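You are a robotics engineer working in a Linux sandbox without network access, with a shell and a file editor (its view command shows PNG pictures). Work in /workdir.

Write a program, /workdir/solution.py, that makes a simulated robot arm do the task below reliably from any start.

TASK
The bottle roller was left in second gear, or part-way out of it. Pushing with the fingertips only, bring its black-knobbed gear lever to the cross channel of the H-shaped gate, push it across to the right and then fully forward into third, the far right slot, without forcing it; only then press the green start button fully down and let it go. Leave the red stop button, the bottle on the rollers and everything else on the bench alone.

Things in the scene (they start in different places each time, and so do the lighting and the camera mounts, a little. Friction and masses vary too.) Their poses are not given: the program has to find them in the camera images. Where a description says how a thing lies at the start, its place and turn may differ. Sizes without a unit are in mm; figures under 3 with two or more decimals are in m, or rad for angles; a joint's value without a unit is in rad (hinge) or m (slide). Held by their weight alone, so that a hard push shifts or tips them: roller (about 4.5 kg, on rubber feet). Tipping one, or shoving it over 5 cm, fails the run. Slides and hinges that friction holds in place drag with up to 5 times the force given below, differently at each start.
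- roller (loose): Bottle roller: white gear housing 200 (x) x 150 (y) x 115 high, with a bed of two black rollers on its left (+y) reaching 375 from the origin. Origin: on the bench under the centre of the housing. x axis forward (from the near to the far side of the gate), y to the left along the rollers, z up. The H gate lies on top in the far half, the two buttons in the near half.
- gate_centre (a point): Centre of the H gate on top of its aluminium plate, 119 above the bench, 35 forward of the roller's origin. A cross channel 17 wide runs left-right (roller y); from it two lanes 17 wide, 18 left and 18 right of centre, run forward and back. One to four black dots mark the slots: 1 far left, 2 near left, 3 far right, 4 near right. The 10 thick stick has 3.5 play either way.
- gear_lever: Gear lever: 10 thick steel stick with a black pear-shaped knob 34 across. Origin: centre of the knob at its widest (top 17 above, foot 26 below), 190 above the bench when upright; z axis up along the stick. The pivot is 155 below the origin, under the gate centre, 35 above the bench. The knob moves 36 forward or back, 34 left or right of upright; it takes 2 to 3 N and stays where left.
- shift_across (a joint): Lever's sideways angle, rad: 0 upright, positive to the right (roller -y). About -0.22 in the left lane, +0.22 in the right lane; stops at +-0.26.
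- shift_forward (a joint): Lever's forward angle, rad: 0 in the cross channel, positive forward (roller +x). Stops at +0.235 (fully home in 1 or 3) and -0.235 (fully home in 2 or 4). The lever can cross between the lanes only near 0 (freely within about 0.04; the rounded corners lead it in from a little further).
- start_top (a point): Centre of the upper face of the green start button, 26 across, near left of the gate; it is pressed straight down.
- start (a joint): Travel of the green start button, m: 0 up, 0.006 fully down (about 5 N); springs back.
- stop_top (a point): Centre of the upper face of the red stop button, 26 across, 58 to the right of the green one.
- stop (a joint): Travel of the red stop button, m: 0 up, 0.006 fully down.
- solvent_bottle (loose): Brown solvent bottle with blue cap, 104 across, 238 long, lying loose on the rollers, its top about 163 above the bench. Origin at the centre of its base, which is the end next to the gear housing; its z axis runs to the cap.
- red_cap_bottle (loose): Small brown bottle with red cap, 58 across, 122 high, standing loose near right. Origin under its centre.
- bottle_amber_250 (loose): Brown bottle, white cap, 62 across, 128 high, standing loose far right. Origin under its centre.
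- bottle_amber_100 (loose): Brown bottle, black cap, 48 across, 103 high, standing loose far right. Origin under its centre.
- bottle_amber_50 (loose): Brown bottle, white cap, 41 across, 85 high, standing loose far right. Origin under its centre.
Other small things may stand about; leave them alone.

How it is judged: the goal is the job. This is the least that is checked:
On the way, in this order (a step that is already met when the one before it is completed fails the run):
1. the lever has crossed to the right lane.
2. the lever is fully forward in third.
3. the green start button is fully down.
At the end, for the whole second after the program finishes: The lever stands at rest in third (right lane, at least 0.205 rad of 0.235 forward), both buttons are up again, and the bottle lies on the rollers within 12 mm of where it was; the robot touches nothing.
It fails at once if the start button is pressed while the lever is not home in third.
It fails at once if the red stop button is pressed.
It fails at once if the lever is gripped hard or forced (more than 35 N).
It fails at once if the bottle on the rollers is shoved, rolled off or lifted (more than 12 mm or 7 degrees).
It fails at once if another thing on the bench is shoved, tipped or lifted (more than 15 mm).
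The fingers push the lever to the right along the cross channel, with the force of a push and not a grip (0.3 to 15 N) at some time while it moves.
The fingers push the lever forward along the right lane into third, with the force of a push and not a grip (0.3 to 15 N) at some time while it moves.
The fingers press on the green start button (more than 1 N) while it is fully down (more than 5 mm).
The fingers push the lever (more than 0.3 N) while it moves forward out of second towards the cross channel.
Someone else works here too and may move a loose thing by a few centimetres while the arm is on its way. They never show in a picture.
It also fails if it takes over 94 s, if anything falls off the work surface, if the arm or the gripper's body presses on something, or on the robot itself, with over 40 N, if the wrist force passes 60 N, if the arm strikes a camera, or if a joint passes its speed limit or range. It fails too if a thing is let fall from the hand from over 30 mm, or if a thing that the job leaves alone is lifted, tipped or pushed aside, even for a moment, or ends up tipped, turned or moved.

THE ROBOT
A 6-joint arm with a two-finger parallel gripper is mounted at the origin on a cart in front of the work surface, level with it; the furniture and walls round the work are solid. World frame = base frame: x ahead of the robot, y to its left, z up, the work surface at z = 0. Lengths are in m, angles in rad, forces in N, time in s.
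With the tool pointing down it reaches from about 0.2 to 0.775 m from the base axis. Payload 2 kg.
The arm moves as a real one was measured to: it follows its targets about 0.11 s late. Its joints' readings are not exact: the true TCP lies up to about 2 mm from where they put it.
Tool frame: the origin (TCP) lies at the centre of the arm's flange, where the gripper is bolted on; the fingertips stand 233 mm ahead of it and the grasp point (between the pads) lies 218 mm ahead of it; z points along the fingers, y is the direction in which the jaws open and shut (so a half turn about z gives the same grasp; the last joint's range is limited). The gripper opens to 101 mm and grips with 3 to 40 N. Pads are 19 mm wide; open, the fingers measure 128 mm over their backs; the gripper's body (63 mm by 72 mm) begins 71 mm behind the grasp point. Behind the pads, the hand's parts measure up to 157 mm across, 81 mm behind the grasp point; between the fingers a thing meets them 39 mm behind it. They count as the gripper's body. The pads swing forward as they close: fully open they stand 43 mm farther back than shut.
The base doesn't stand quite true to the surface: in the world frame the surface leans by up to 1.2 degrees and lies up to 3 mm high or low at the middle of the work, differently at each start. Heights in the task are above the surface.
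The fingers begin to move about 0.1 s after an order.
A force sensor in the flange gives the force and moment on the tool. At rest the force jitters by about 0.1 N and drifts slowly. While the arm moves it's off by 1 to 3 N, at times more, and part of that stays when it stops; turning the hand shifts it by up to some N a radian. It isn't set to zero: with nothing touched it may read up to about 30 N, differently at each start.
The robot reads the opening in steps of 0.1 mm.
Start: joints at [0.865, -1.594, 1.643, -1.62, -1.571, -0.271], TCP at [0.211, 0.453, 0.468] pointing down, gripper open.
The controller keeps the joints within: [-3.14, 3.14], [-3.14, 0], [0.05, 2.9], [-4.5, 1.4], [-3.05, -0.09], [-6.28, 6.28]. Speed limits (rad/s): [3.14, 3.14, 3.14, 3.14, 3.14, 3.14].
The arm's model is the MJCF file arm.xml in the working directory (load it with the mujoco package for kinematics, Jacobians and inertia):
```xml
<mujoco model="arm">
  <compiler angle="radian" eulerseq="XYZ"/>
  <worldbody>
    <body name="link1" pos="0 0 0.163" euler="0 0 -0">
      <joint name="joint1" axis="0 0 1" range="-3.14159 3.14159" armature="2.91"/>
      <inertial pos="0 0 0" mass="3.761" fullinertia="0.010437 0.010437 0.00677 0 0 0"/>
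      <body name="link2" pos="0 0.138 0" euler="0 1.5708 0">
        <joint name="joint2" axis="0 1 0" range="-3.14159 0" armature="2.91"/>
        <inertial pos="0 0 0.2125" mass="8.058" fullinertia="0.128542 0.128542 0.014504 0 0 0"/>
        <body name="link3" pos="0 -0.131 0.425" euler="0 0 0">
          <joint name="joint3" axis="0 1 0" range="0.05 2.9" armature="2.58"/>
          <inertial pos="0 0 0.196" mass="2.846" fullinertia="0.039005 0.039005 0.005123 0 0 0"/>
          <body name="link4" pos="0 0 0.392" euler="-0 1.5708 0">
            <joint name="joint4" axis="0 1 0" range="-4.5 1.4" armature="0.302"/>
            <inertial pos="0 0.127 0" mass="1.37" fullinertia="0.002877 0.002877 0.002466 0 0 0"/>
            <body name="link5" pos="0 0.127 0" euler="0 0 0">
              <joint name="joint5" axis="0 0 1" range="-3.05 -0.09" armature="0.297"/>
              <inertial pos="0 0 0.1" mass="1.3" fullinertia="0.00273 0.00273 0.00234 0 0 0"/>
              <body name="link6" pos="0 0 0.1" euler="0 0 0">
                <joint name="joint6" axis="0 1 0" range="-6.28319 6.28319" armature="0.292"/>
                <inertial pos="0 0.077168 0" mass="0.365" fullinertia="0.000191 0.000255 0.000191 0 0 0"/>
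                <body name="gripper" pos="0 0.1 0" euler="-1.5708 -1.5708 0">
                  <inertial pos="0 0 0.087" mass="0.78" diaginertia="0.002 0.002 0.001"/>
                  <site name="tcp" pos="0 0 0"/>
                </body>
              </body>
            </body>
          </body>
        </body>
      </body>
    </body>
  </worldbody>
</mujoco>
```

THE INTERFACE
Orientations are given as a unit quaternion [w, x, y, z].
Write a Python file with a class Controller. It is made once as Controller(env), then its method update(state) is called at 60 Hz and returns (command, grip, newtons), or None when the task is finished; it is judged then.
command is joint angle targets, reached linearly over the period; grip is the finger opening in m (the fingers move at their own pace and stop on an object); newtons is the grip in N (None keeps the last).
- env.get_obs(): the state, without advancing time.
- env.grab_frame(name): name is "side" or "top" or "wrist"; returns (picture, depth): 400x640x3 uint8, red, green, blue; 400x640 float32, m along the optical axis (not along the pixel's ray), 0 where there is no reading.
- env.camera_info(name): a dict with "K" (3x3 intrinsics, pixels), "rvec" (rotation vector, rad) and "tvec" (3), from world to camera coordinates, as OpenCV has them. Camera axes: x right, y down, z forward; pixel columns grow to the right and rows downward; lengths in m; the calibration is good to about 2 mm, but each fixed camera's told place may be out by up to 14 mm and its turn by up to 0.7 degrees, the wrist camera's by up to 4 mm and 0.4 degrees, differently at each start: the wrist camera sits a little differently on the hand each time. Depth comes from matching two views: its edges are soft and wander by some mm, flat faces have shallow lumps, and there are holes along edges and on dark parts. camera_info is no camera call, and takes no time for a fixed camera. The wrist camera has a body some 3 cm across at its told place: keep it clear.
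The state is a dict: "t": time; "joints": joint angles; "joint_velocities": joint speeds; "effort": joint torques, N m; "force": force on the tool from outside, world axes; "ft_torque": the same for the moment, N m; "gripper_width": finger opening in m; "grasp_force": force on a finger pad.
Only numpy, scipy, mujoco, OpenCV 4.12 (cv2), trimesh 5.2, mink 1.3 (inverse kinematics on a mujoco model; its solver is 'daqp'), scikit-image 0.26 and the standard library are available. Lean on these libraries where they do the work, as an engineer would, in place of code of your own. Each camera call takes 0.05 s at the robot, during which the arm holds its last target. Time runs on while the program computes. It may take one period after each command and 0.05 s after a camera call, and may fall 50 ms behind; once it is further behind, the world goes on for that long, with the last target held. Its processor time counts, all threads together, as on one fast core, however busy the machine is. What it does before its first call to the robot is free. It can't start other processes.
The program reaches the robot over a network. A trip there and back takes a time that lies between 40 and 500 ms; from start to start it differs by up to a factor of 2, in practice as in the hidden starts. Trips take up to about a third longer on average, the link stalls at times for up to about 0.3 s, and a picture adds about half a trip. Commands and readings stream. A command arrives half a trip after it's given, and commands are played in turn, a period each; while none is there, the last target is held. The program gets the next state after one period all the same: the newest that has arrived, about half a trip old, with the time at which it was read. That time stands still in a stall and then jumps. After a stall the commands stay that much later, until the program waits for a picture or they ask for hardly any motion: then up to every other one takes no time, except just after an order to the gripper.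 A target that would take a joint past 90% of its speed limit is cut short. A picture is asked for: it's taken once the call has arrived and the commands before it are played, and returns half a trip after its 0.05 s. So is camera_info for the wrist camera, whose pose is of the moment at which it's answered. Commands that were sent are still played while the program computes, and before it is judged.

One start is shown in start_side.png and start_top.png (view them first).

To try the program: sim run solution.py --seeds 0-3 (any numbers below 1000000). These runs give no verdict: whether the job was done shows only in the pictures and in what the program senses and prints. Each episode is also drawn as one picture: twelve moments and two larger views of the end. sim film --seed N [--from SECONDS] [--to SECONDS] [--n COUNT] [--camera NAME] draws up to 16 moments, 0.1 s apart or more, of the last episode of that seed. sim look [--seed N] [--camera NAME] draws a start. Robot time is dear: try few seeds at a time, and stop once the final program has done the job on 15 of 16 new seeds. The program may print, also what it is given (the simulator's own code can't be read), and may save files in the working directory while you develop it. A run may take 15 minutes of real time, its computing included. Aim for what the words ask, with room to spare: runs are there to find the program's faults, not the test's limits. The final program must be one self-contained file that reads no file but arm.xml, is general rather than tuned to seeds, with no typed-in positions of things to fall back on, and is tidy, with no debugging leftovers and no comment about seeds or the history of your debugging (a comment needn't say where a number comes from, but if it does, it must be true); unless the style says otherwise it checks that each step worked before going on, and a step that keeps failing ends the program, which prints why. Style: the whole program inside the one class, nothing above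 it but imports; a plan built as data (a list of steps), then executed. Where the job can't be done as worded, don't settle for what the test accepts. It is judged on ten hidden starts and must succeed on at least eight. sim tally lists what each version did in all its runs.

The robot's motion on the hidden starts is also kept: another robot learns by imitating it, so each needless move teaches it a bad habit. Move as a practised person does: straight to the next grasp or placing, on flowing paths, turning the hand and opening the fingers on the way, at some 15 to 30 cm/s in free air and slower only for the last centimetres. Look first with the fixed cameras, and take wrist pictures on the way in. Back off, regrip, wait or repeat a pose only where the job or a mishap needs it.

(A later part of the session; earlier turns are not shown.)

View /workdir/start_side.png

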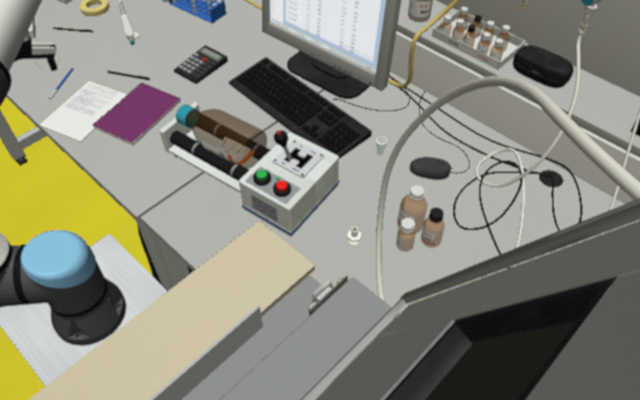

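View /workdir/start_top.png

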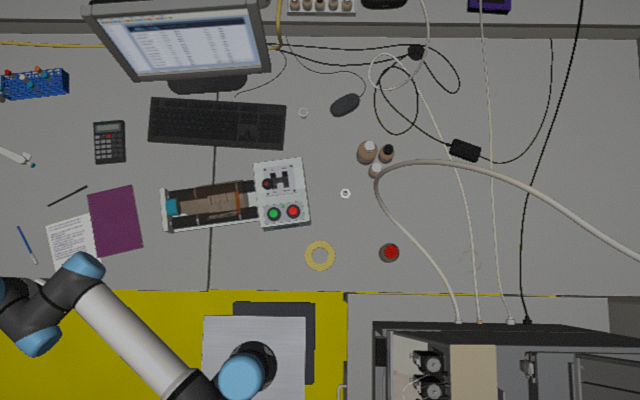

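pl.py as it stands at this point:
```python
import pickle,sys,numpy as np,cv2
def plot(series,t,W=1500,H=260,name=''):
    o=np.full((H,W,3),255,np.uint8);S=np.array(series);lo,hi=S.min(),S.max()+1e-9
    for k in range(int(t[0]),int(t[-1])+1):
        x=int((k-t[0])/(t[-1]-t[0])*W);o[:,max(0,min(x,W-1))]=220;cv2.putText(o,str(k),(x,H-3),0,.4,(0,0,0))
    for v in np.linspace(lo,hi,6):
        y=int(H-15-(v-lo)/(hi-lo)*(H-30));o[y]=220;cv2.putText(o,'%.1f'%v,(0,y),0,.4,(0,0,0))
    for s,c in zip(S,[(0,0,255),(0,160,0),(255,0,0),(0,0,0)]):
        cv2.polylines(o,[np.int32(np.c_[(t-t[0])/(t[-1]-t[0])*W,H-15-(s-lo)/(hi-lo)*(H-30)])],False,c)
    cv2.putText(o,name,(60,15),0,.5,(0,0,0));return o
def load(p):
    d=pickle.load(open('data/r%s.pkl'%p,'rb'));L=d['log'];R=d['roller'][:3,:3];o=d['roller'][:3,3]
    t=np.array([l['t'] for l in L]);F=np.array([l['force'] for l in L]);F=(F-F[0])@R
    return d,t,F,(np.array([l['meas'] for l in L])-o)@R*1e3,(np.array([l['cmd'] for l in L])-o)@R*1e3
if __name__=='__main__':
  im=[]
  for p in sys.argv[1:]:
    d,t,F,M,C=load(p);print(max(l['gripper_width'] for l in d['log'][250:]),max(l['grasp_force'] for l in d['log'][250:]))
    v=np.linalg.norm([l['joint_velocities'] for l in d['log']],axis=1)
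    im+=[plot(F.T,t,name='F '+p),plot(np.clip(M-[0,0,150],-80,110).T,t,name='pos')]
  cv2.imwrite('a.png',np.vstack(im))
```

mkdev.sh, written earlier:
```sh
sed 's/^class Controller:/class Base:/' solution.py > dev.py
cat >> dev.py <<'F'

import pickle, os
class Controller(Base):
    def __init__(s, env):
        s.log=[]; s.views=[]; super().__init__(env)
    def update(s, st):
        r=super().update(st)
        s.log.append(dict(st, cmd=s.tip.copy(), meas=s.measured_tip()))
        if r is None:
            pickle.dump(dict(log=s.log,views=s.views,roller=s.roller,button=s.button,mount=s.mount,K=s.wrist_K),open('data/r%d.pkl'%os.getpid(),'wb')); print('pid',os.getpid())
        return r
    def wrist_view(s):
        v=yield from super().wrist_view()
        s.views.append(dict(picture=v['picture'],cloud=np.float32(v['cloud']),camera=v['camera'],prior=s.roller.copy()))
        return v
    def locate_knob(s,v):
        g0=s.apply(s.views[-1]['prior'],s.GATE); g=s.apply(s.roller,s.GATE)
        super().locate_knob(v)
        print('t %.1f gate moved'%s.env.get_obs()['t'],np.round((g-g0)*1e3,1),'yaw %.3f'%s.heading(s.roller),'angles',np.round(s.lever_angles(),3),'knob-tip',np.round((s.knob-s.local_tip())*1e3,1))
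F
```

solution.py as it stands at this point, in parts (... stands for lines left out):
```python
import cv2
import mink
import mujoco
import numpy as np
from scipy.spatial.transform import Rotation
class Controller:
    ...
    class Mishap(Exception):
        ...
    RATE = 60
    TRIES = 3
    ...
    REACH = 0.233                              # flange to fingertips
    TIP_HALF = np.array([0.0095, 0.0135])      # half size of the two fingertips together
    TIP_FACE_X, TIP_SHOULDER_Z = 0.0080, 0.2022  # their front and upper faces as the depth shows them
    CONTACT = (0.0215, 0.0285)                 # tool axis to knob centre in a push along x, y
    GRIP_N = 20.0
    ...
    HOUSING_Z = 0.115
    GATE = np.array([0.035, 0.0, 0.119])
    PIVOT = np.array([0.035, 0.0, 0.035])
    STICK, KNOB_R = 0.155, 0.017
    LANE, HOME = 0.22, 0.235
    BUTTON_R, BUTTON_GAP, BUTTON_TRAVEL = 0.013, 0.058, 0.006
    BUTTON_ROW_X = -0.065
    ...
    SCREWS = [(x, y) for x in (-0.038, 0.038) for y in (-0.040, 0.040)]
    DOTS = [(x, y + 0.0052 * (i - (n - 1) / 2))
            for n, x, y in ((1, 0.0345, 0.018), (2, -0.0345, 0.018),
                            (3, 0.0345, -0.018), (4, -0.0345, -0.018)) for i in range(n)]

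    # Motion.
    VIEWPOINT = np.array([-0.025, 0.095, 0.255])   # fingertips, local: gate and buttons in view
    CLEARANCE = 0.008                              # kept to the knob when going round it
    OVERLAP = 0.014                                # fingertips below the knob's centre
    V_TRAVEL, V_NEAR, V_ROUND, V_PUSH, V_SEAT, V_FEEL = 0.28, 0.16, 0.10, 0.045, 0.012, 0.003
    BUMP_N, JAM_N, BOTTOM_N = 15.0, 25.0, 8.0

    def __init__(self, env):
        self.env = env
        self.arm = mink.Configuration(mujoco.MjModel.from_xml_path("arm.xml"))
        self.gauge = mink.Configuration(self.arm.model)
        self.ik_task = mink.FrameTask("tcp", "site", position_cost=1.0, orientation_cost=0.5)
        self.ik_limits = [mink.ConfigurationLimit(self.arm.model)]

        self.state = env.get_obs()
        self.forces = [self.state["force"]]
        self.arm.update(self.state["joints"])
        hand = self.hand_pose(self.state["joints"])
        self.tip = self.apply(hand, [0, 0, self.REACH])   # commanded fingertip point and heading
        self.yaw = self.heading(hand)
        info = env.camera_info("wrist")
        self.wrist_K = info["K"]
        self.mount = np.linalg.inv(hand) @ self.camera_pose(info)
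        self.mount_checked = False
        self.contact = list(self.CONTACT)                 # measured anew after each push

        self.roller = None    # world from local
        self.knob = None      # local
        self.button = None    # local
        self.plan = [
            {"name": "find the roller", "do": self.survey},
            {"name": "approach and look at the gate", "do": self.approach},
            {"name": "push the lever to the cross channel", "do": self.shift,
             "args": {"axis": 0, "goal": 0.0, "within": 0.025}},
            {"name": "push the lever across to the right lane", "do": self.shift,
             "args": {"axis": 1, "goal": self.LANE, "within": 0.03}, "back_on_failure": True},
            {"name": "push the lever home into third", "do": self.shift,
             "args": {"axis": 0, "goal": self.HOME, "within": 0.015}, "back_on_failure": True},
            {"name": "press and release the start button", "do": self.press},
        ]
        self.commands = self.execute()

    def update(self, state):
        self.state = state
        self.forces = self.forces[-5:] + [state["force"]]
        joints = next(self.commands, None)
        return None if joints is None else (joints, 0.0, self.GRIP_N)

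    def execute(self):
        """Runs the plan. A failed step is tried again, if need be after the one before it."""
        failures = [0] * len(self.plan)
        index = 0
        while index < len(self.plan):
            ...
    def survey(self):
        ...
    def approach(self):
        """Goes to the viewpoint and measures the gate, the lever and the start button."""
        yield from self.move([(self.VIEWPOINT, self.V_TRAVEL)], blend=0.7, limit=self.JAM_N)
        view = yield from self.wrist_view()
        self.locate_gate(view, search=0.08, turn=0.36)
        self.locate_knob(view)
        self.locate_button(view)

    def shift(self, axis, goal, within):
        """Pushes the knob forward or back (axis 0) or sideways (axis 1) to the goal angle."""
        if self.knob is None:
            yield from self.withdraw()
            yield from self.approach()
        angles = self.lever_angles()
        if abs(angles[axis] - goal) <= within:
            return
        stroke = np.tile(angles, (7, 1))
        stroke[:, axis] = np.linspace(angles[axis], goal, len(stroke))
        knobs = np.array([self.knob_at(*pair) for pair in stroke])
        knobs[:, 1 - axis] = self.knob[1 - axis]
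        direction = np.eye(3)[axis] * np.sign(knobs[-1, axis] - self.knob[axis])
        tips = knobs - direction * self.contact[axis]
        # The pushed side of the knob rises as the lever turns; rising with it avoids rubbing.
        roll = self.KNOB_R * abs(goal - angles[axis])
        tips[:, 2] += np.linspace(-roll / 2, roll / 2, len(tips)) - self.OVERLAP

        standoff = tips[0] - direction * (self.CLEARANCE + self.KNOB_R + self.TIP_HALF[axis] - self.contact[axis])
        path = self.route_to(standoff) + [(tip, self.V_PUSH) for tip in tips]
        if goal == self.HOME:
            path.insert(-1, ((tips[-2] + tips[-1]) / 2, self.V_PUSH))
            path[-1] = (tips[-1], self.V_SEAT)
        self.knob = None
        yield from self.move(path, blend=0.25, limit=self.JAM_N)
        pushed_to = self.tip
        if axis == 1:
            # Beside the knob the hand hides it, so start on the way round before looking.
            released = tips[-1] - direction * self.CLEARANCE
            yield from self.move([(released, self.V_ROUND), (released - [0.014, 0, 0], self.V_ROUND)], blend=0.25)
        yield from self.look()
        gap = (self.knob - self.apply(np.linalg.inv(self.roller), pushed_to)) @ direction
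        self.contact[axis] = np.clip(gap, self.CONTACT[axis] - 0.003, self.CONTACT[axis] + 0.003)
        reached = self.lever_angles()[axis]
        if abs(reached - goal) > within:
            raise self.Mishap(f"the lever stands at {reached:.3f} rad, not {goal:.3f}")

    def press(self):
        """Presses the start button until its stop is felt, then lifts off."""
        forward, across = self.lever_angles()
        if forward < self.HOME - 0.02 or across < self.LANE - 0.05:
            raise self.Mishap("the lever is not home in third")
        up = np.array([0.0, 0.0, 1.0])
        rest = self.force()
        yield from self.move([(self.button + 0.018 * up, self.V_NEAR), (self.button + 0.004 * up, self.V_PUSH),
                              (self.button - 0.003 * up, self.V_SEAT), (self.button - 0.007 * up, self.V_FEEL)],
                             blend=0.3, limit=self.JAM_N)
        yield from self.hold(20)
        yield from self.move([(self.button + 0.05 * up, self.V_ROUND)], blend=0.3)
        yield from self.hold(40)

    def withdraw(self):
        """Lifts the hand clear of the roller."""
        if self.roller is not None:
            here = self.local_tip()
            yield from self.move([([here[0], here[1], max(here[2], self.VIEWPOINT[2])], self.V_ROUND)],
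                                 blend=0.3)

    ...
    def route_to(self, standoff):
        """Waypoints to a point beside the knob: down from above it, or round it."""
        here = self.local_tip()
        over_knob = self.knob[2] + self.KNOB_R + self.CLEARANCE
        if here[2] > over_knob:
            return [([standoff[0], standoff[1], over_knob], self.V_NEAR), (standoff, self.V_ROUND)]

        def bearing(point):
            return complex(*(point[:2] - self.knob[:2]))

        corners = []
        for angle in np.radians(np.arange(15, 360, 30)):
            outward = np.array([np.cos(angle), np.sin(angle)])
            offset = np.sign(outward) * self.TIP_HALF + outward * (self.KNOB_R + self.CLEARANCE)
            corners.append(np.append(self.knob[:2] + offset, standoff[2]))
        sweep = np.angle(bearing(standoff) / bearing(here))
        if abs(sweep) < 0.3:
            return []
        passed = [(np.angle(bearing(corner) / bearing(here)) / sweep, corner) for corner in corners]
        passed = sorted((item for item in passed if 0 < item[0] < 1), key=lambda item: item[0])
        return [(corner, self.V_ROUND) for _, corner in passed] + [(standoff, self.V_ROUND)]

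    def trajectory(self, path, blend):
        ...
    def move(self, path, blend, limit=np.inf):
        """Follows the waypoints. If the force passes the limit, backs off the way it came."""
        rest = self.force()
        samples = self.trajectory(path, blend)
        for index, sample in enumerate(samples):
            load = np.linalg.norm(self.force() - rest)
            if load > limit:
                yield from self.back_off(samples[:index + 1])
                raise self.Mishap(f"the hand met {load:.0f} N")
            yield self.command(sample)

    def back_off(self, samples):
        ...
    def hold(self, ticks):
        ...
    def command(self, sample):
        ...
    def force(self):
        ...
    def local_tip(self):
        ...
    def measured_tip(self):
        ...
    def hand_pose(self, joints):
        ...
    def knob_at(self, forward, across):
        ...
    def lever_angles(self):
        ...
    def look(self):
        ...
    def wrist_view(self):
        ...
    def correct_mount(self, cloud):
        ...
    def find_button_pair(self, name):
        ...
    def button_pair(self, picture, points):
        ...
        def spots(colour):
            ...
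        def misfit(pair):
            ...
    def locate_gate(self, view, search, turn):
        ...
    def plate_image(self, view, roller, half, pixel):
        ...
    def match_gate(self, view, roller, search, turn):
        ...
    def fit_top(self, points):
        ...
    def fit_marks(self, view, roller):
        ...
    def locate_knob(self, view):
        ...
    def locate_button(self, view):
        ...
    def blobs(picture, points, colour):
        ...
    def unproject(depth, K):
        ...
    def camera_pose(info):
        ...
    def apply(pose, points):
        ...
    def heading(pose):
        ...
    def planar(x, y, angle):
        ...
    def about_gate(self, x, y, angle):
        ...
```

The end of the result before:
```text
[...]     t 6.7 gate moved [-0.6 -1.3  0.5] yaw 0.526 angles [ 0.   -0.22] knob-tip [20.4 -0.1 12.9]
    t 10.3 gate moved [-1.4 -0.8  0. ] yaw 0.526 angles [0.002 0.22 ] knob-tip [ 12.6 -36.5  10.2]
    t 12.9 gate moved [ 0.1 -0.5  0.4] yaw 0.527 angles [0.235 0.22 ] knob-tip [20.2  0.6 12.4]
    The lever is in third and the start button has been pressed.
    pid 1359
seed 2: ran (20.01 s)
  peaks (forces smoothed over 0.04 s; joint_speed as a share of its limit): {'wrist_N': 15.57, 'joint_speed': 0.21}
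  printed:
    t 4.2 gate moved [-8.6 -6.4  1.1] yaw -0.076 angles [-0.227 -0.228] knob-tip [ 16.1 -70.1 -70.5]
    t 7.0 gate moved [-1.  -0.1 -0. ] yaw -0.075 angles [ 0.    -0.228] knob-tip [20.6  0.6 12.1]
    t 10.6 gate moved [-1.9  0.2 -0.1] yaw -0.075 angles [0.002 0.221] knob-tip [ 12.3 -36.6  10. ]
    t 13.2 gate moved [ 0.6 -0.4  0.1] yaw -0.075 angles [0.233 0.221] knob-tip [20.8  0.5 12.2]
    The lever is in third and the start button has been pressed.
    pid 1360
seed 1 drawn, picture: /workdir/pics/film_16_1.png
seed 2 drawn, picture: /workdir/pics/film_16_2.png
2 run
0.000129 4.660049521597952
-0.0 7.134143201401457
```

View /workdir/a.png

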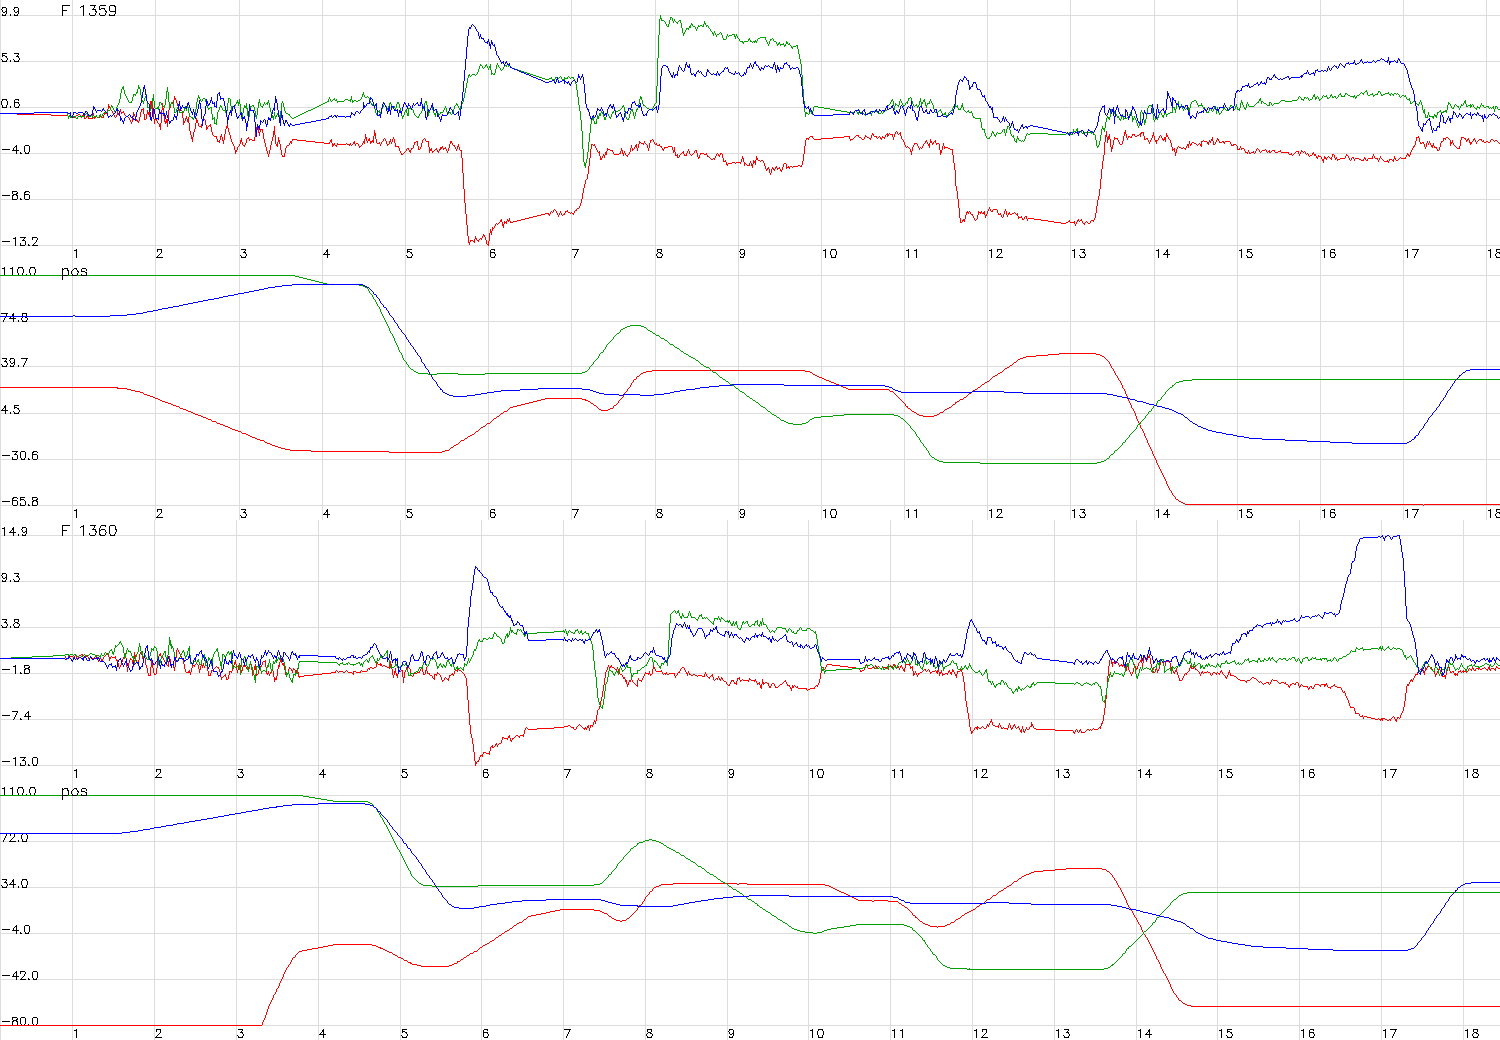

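```bash
cd /workdir; python - <<'E'
s=open('solution.py').read()
def rep(a,b):
    global s
    assert s.count(a)==1,a
    s=s.replace(a,b)
a=s.index('        up = np.array([0.0, 0.0, 1.0])\n        rest');b=s.index('    def withdraw')
s=s[:a]+'''        self.knob = None
        up = np.array([0.0, 0.0, 1.0])
        top = self.apply(self.roller, self.button)[2]
        path = [(self.button + 0.016 * up, self.V_NEAR), (self.button + 0.003 * up, self.V_PUSH),
                (self.button - 0.75 * self.BUTTON_TRAVEL * up, self.V_SEAT)]
        for joints in self.move(path, blend=0.3, limit=self.JAM_N):
            yield joints
            if 0.003 < self.measured_tip()[2] - top < 0.016:
                self.rest_force = self.force()

        # The readings come late, so the command is never let far ahead of them.
        deadline = self.state["t"] + 6.0
        while (self.force() - self.rest_force)[2] < self.BOTTOM_N:
            if top - self.tip[2] > 2 * self.BUTTON_TRAVEL or self.state["t"] > deadline:
                raise self.Mishap("the button's stop was not felt")
            advance = self.V_FEEL / self.RATE * (self.measured_tip()[2] - self.tip[2] < self.LEAD)
            yield self.command(np.append(self.tip - advance * up, self.yaw))

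        yield from self.move([(self.button + 0.015 * up, self.V_ROUND),
                              (self.button + self.PARKED, self.V_NEAR)], blend=0.3)
        height = self.button[2]
        self.locate_button((yield from self.wrist_view()))
        if self.button[2] < height - self.BUTTON_TRAVEL / 2:
            raise self.Mishap("the button has not come up again")

'''+s[b:]
rep('''"do": self.press},''','''"do": self.press, "back_on_failure": True},''')
rep('''        knobs[:, 1 - axis] = self.knob[1 - axis]
''','')
rep('''len(tips)) - self.OVERLAP
''','''len(tips)) - self.OVERLAP
        tips[0, 2] -= self.SAG
''')
rep('''    V_TRAVEL, V_NEAR''','''    SAG = 0.001                                    # made good as the hand takes up the load
    LEAD = 0.0011                                  # command ahead of the readings when feeling
    PARKED = np.array([-0.025, 0.0, 0.065])        # fingertips from the button, leaving it in view
    V_TRAVEL, V_NEAR''')
rep('0.012, 0.003','0.012, 0.0025')
rep('BUMP_N, JAM_N, BOTTOM_N = 15.0, 25.0, 8.0','JAM_N, BOTTOM_N = 28.0, 8.5')
rep('''        rest = self.force()
        samples''','''        samples''')
rep('self.force() - rest)','self.force() - self.rest_force)')
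rep('''        self.arm.update(self.state["joints"])
''','''        self.rest_force = self.force()
        self.arm.update(self.state["joints"])
''')
rep('''        self.locate_button(view)
''','''        self.locate_button(view)
        self.rest_force = self.env.get_obs()["force"]
''')
rep('''        return [(corner, self.V_ROUND) for _, corner in passed] + [(standoff, self.V_ROUND)]
''','''        away = bearing(here) / abs(bearing(here))
        points = [here + 0.004 * np.array([away.real, away.imag, 0])] + [corner for _, corner in passed]
        return [(point, self.V_ROUND) for point in points + [standoff]]
''')
open('solution.py','w').write(s)
E
sh mkdev.sh; sim run dev.py --seeds 4-9 | tee out.txt; python pl.py $(grep -oP 'pid \K\d+' out.txt); python - <<'E'
import cv2,numpy as np
a=cv2.imread('/workdir/a.png');cv2.imwrite('/workdir/a.png',np.vstack([a[i*520:i*520+260] for i in range(len(a)//520)]))
E
```

View /workdir/a.png

```text
seed 4: ran (18.33 s)
  peaks (forces smoothed over 0.04 s; joint_speed as a share of its limit): {'wrist_N': 17.52, 'joint_speed': 0.21}
  printed:
    t 3.4 gate moved [7.9 2.  2.7] yaw 0.280 angles [-0.213 -0.208] knob-tip [ 35.8 -65.3 -67.9]
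    t 6.1 gate moved [-0.2 -1.6  0.1] yaw 0.281 angles [-0.002 -0.208] knob-tip [20.5 -1.5 12.3]
    t 9.6 gate moved [-1.6 -1.   0. ] yaw 0.281 angles [0.002 0.212] knob-tip [ 12.7 -35.7  10.6]
    t 12.1 gate moved [ 0.1 -0.6  0.3] yaw 0.281 angles [0.234 0.213] knob-tip [20.3 -0.8 12.3]
    The lever is in third and the start button has been pressed.
    pid 1422
seed 5: ran (19.32 s)
  peaks (forces smoothed over 0.04 s; joint_speed as a share of its limit): {'wrist_N': 19.32, 'joint_speed': 0.23}
  printed:
    t 4.0 gate moved [3.5 3.4 1.2] yaw 0.208 angles [-0.23  -0.235] knob-tip [ 25.6 -61.6 -70.4]
    t 6.7 gate moved [-0.8 -0.5  0.5] yaw 0.208 angles [-0.001 -0.235] knob-tip [20.5 -0.3 12.5]
    t 10.4 gate moved [-1.3 -0.4 -0.1] yaw 0.209 angles [-0.     0.221] knob-tip [ 12.7 -36.8  10. ]
    t 13.1 gate moved [-0.  -0.2  0.3] yaw 0.208 angles [0.236 0.215] knob-tip [20.5  0.8 12.5]
    The lever is in third and the start button has been pressed.
    pid 1424
seed 6: ran (20.21 s)
  peaks (forces smoothed over 0.04 s; joint_speed as a share of its limit): {'wrist_N': 17.4, 'joint_speed': 0.22}
  printed:
    t 4.3 gate moved [-2.4  3.2  2.2] yaw -0.075 angles [-0.198 -0.214] knob-tip [ 26.4 -62.2 -67.8]
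    t 7.0 gate moved [-0.9 -0.7  0.3] yaw -0.074 angles [-0.001 -0.215] knob-tip [20.3 -0.8 12.6]
    t 10.7 gate moved [-1.6 -0.2  0.1] yaw -0.073 angles [0.001 0.214] knob-tip [ 12.7 -35.8  10.5]
    t 13.4 gate moved [ 0.2 -0.4  0.4] yaw -0.072 angles [0.232 0.215] knob-tip [20.1 -0.5 12.4]
    The lever is in third and the start button has been pressed.
    pid 1426
seed 7: ran (18.46 s)
  peaks (forces smoothed over 0.04 s; joint_speed as a share of its limit): {'wrist_N': 18.12, 'joint_speed': 0.23}
  printed:
    t 3.7 gate moved [ 5.3 -1.   3.1] yaw 0.118 angles [-0.148 -0.212] knob-tip [ 39.7 -67.4 -66. ]
    t 6.0 gate moved [-1.1 -0.7  0.4] yaw 0.119 angles [ 0.005 -0.212] knob-tip [21.3 -0.6 13.3]
    t 9.6 gate moved [-1.3 -0.4 -0.1] yaw 0.119 angles [0.007 0.214] knob-tip [ 12.8 -35.8  10.5]
    t 12.1 gate moved [-0.2 -0.5  0.3] yaw 0.119 angles [0.235 0.214] knob-tip [21.1 -0.5 12.4]
    The lever is in third and the start button has been pressed.
    pid 1427
seed 8: ran (18.19 s)
  peaks (forces smoothed over 0.04 s; joint_speed as a share of its limit): {'wrist_N': 19.65, 'joint_speed': 0.21}
  printed:
    t 3.6 gate moved [ 1.1 13.6 -0.4] yaw -0.088 angles [-0.195 -0.232] knob-tip [ 30.2 -46.3 -72.2]
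    t 6.1 gate moved [-0.8  0.   0.2] yaw -0.086 angles [ 0.015 -0.233] knob-tip [23.   0.  12.5]
    t 9.7 gate moved [-1.1 -0.  -0.1] yaw -0.086 angles [0.016 0.223] knob-tip [ 13.1 -37.    9.9]
    t 12.2 gate moved [-0.1 -0.1  0.1] yaw -0.086 angles [0.236 0.223] knob-tip [22.9 -0.2 12.2]
    The lever is in third and the start button has been pressed.
    pid 1455
seed 9: ran (18.18 s)
  peaks (forces smoothed over 0.04 s; joint_speed as a share of its limit): {'wrist_N': 18.62, 'joint_speed': 0.2}
  printed:
    t 3.6 gate moved [-0.4 -4.1 -1.9] yaw 0.084 angles [-0.138 -0.234] knob-tip [ 35.7 -65.  -72.5]
    t 6.0 gate moved [-1.4 -0.9 -0.1] yaw 0.084 angles [ 0.014 -0.234] knob-tip [22.2 -0.8 12.7]
    t 9.6 gate moved [-1.3 -0.4 -0.2] yaw 0.084 angles [0.015 0.216] knob-tip [ 12.9 -36.1  10.1]
    t 12.1 gate moved [-0.1 -0.4  0.2] yaw 0.085 angles [0.236 0.216] knob-tip [22.1 -0.4 12.3]
    The lever is in third and the start button has been pressed.
    pid 1458
seed 4 drawn, picture: /workdir/pics/film_22_4.png
seed 5 drawn, picture: /workdir/pics/film_22_5.png
seed 6 drawn, picture: /workdir/pics/film_22_6.png
seed 7 drawn, picture: /workdir/pics/film_22_7.png
seed 8 drawn, picture: /workdir/pics/film_22_8.png
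seed 9 drawn, picture: /workdir/pics/film_22_9.png
6 run
0.000129 8.27986436743231
0.000129 9.056099143344909
0.000129 8.221082501495403
0.000129 8.639740166254342
0.0 9.25499939272413
0.0 8.617371505924893
```

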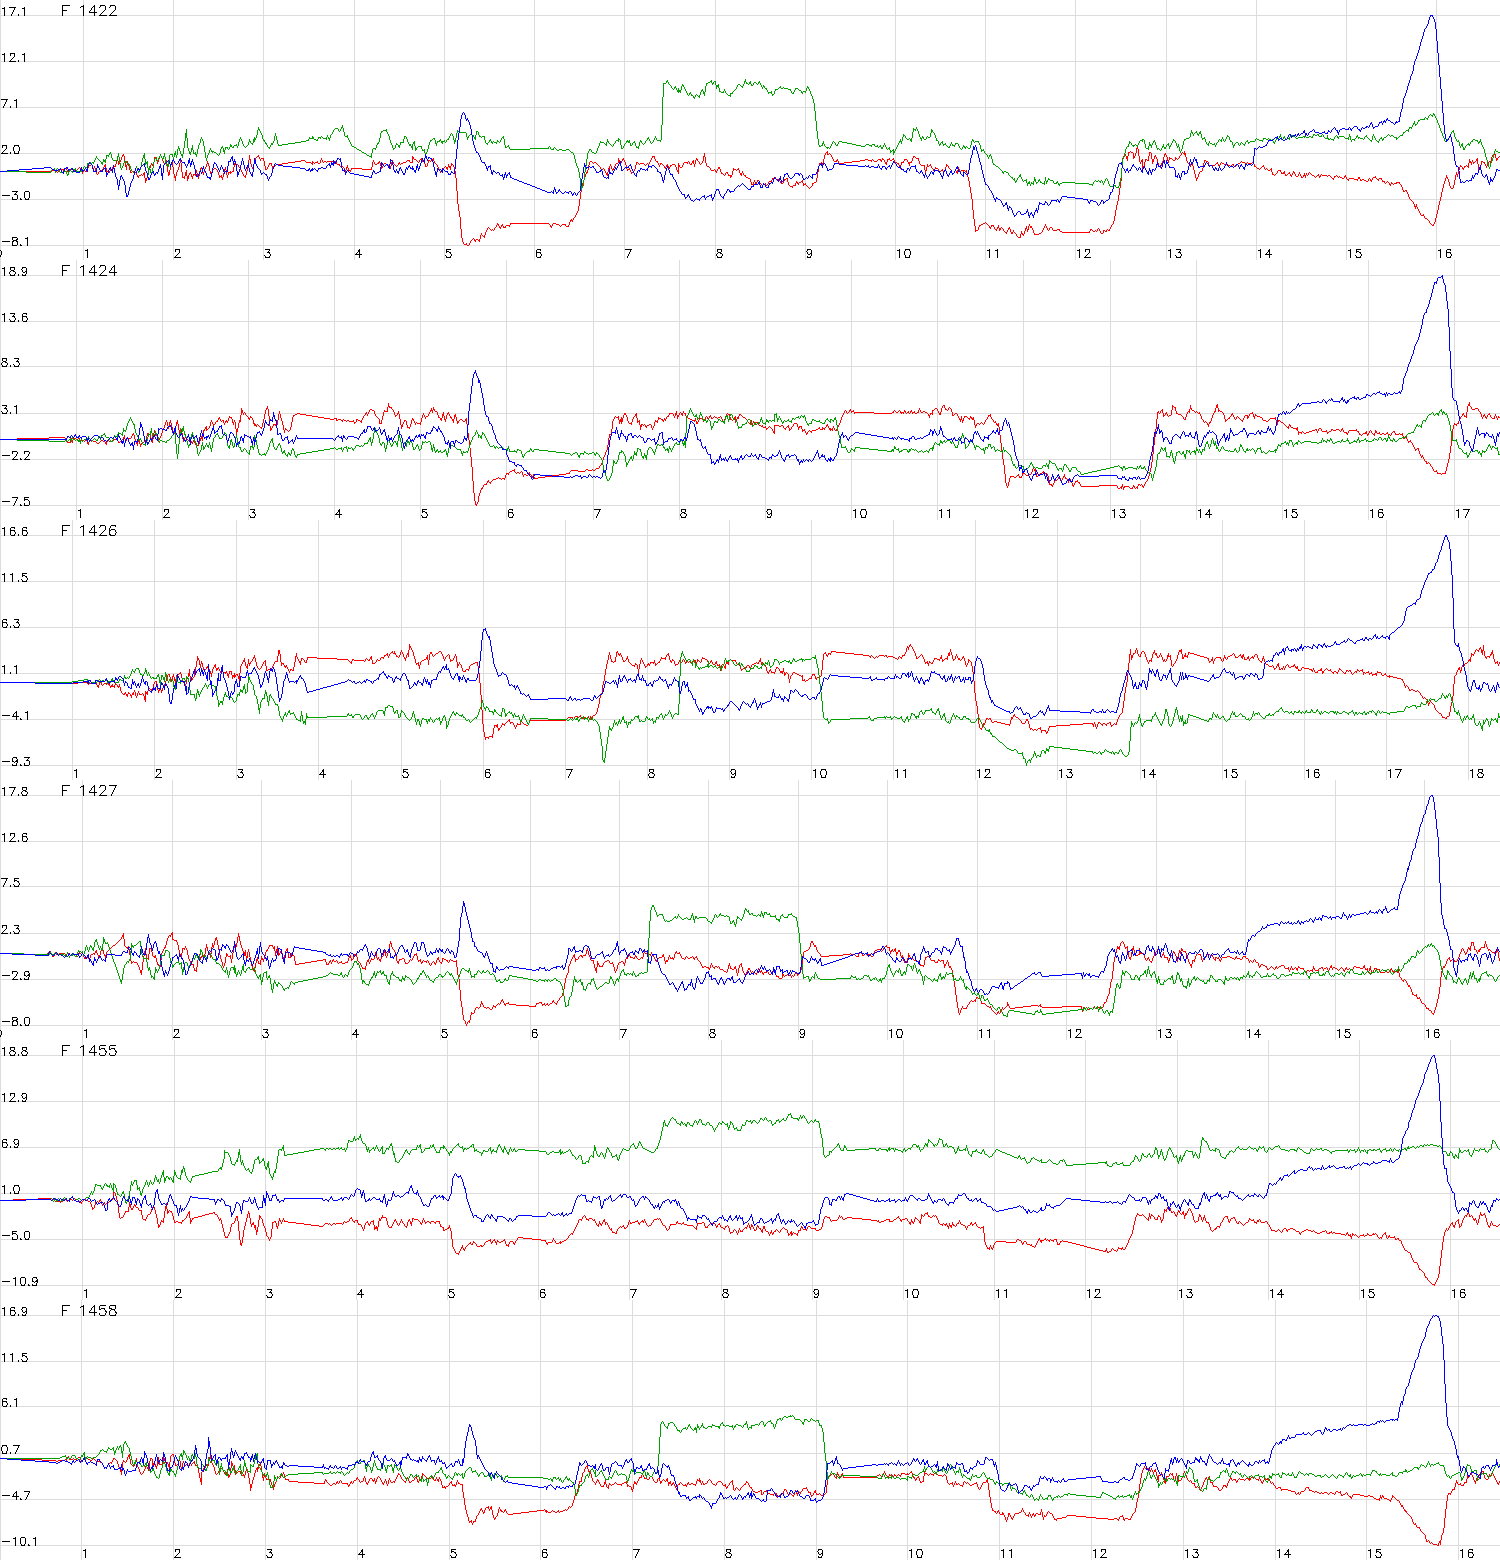

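View /workdir/pics/film_22_5.png

```bash
cd /workdir; sed -i 's/SAG = 0.001  /SAG = 0.0006 /; s/LEAD = 0.0011/LEAD = 0.0009/; s/28.0, 8.5/28.0, 8.0/' solution.py; sh mkdev.sh
mk(){ sed 's/^class Controller(Base):/class Dev(Base):/' dev.py > $1; cat >> $1 <<E
class Controller(Dev):
    def survey(s):
        yield from super().survey()
        s.roller=s.roller@s.planar($2); s.contact=[$3]
E
}
mk f1.py "-0.05,0.02,0.15" "0.015,0.0285"; mk f2.py "0.04,-0.045,-0.15" "0.028,0.035"
sim run f1.py --seeds 10; sim run f2.py --seeds 11
```

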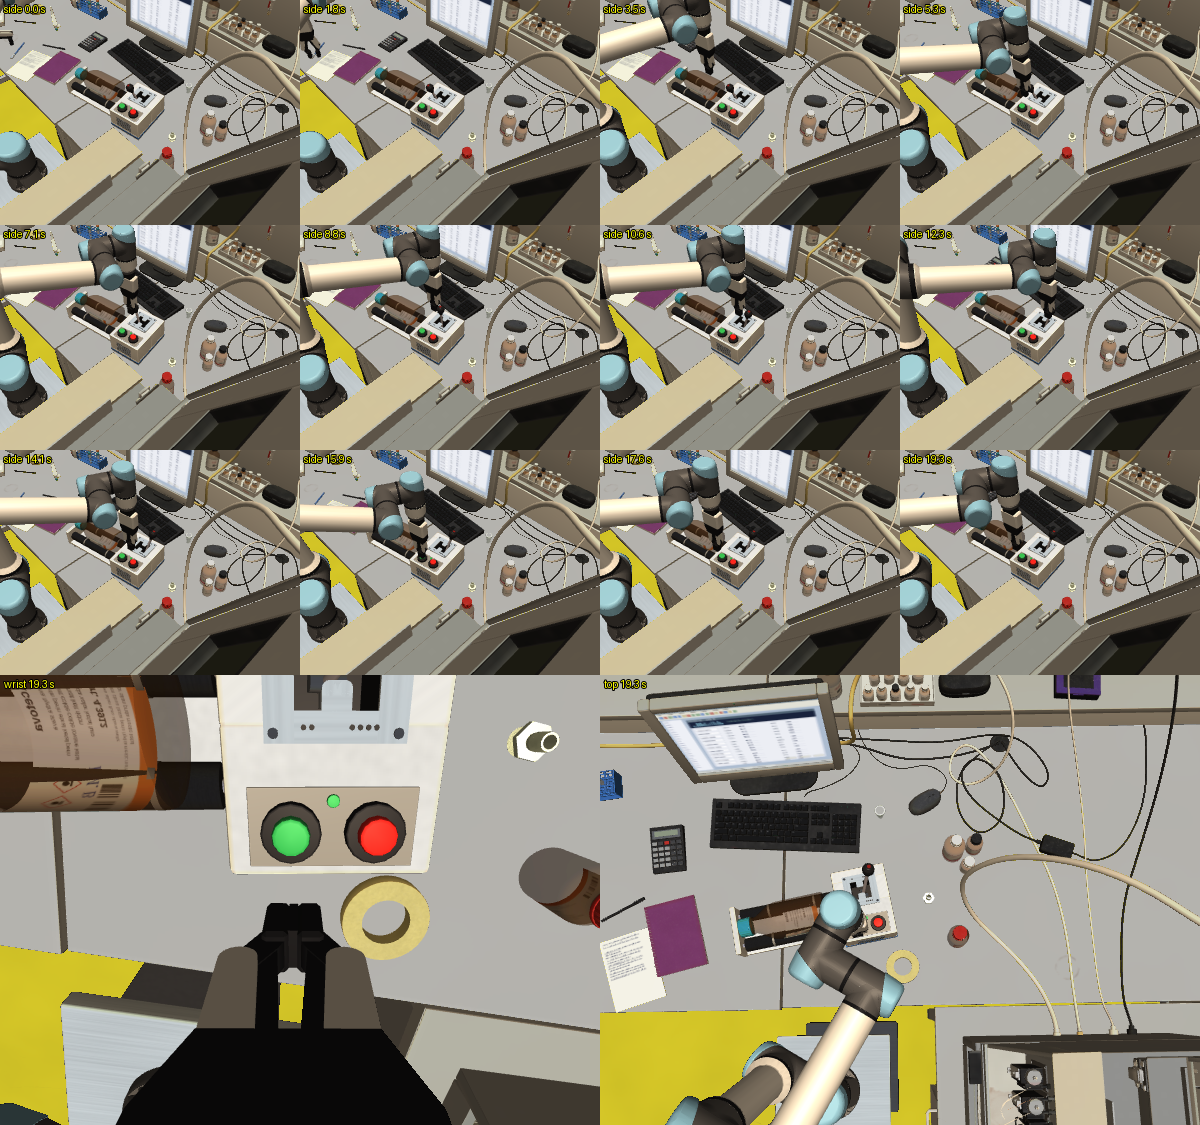

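```text
seed 10: ran (7.64 s)
  peaks (forces smoothed over 0.04 s; joint_speed as a share of its limit): {'wrist_N': 1.09, 'joint_speed': 0.23}
  printed:
    Could not approach and look at the gate: the marks on the gate plate cannot be made out
    Could not approach and look at the gate: the marks on the gate plate cannot be made out
    Could not approach and look at the gate: the marks on the gate plate cannot be made out
    Giving up after 3 tries.
    pid 1552
seed 10 drawn, picture: /workdir/pics/film_23_10.png
1 run
seed 11: ran (22.2 s)
  peaks (forces smoothed over 0.04 s; joint_speed as a share of its limit): {'wrist_N': 16.52, 'joint_speed': 0.21}
  printed:
    t 4.3 gate moved [-42.9  40.2  -2.9] yaw 0.252 angles [-0.219 -0.208] knob-tip [-24.1 -21.6 -75.5]
    t 6.9 gate moved [0.  0.7 0.2] yaw 0.252 angles [-0.031 -0.208] knob-tip [23.3  0.6 12.3]
    Could not push the lever to the cross channel: the lever stands at -0.031 rad, not 0.000
    t 7.9 gate moved [-0.  -0.2  0. ] yaw 0.252 angles [-0.    -0.208] knob-tip [23.2 -0.1 13.7]
    t 11.3 gate moved [-1.  -0.4 -0.1] yaw 0.252 angles [0.001 0.183] knob-tip [ 13.1 -37.5  11.4]
    Could not push the lever across to the right lane: the lever stands at 0.183 rad, not 0.220
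    t 13.1 gate moved [-0.4  0.  -0. ] yaw 0.252 angles [0.001 0.219] knob-tip [ 13.7 -37.1  13.7]
    t 15.7 gate moved [-0.1 -0.4  0. ] yaw 0.252 angles [0.236 0.218] knob-tip [23.  -0.3 12. ]
    The lever is in third and the start button has been pressed.
    pid 1571
seed 11 drawn, picture: /workdir/pics/film_24_11.png
1 run
```

```bash
cd /workdir; cat > dbg.py <<'E'
import pickle,sys,cv2,numpy as np
from solution import Controller as C
d=pickle.load(open('data/r%s.pkl'%sys.argv[1],'rb'));c=C.__new__(C);c.wrist_K=d['K'];rows=[]
for v in d['views'][:3]:
    c.roller=v['prior']
    try:c.locate_gate(v,.08,.36)
    except c.Mishap as e:print(e)
    print(c.roller[:3,3],c.heading(c.roller))
    g,cl=c.plate_image(v,c.roller,.055,.0005);gr=cv2.morphologyEx(g,cv2.MORPH_CLOSE,np.ones((19,19)));dk=cv2.GaussianBlur((gr-g)/(gr+1),(0,0),1.)
    rows.append(np.hstack([v['picture'][:,:,::-1]]+[cv2.cvtColor(cv2.resize(np.uint8(np.clip(x,0,255)),(400,400)),8) for x in (g*(.5+.5*cl),dk*400)]))
cv2.imwrite('a.png',np.vstack(rows))
E
python dbg.py 1552
```

View /workdir/a.png

```text
the marks on the gate plate cannot be made out
[ 0.43397368 -0.13044932  0.0037988 ] 0.04931829857709166
the marks on the gate plate cannot be made out
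[ 0.43248442 -0.13316691  0.00500028] 0.04936314409341307
the marks on the gate plate cannot be made out
[ 0.43490848 -0.13344143  0.00449931] 0.04931614071210206
```

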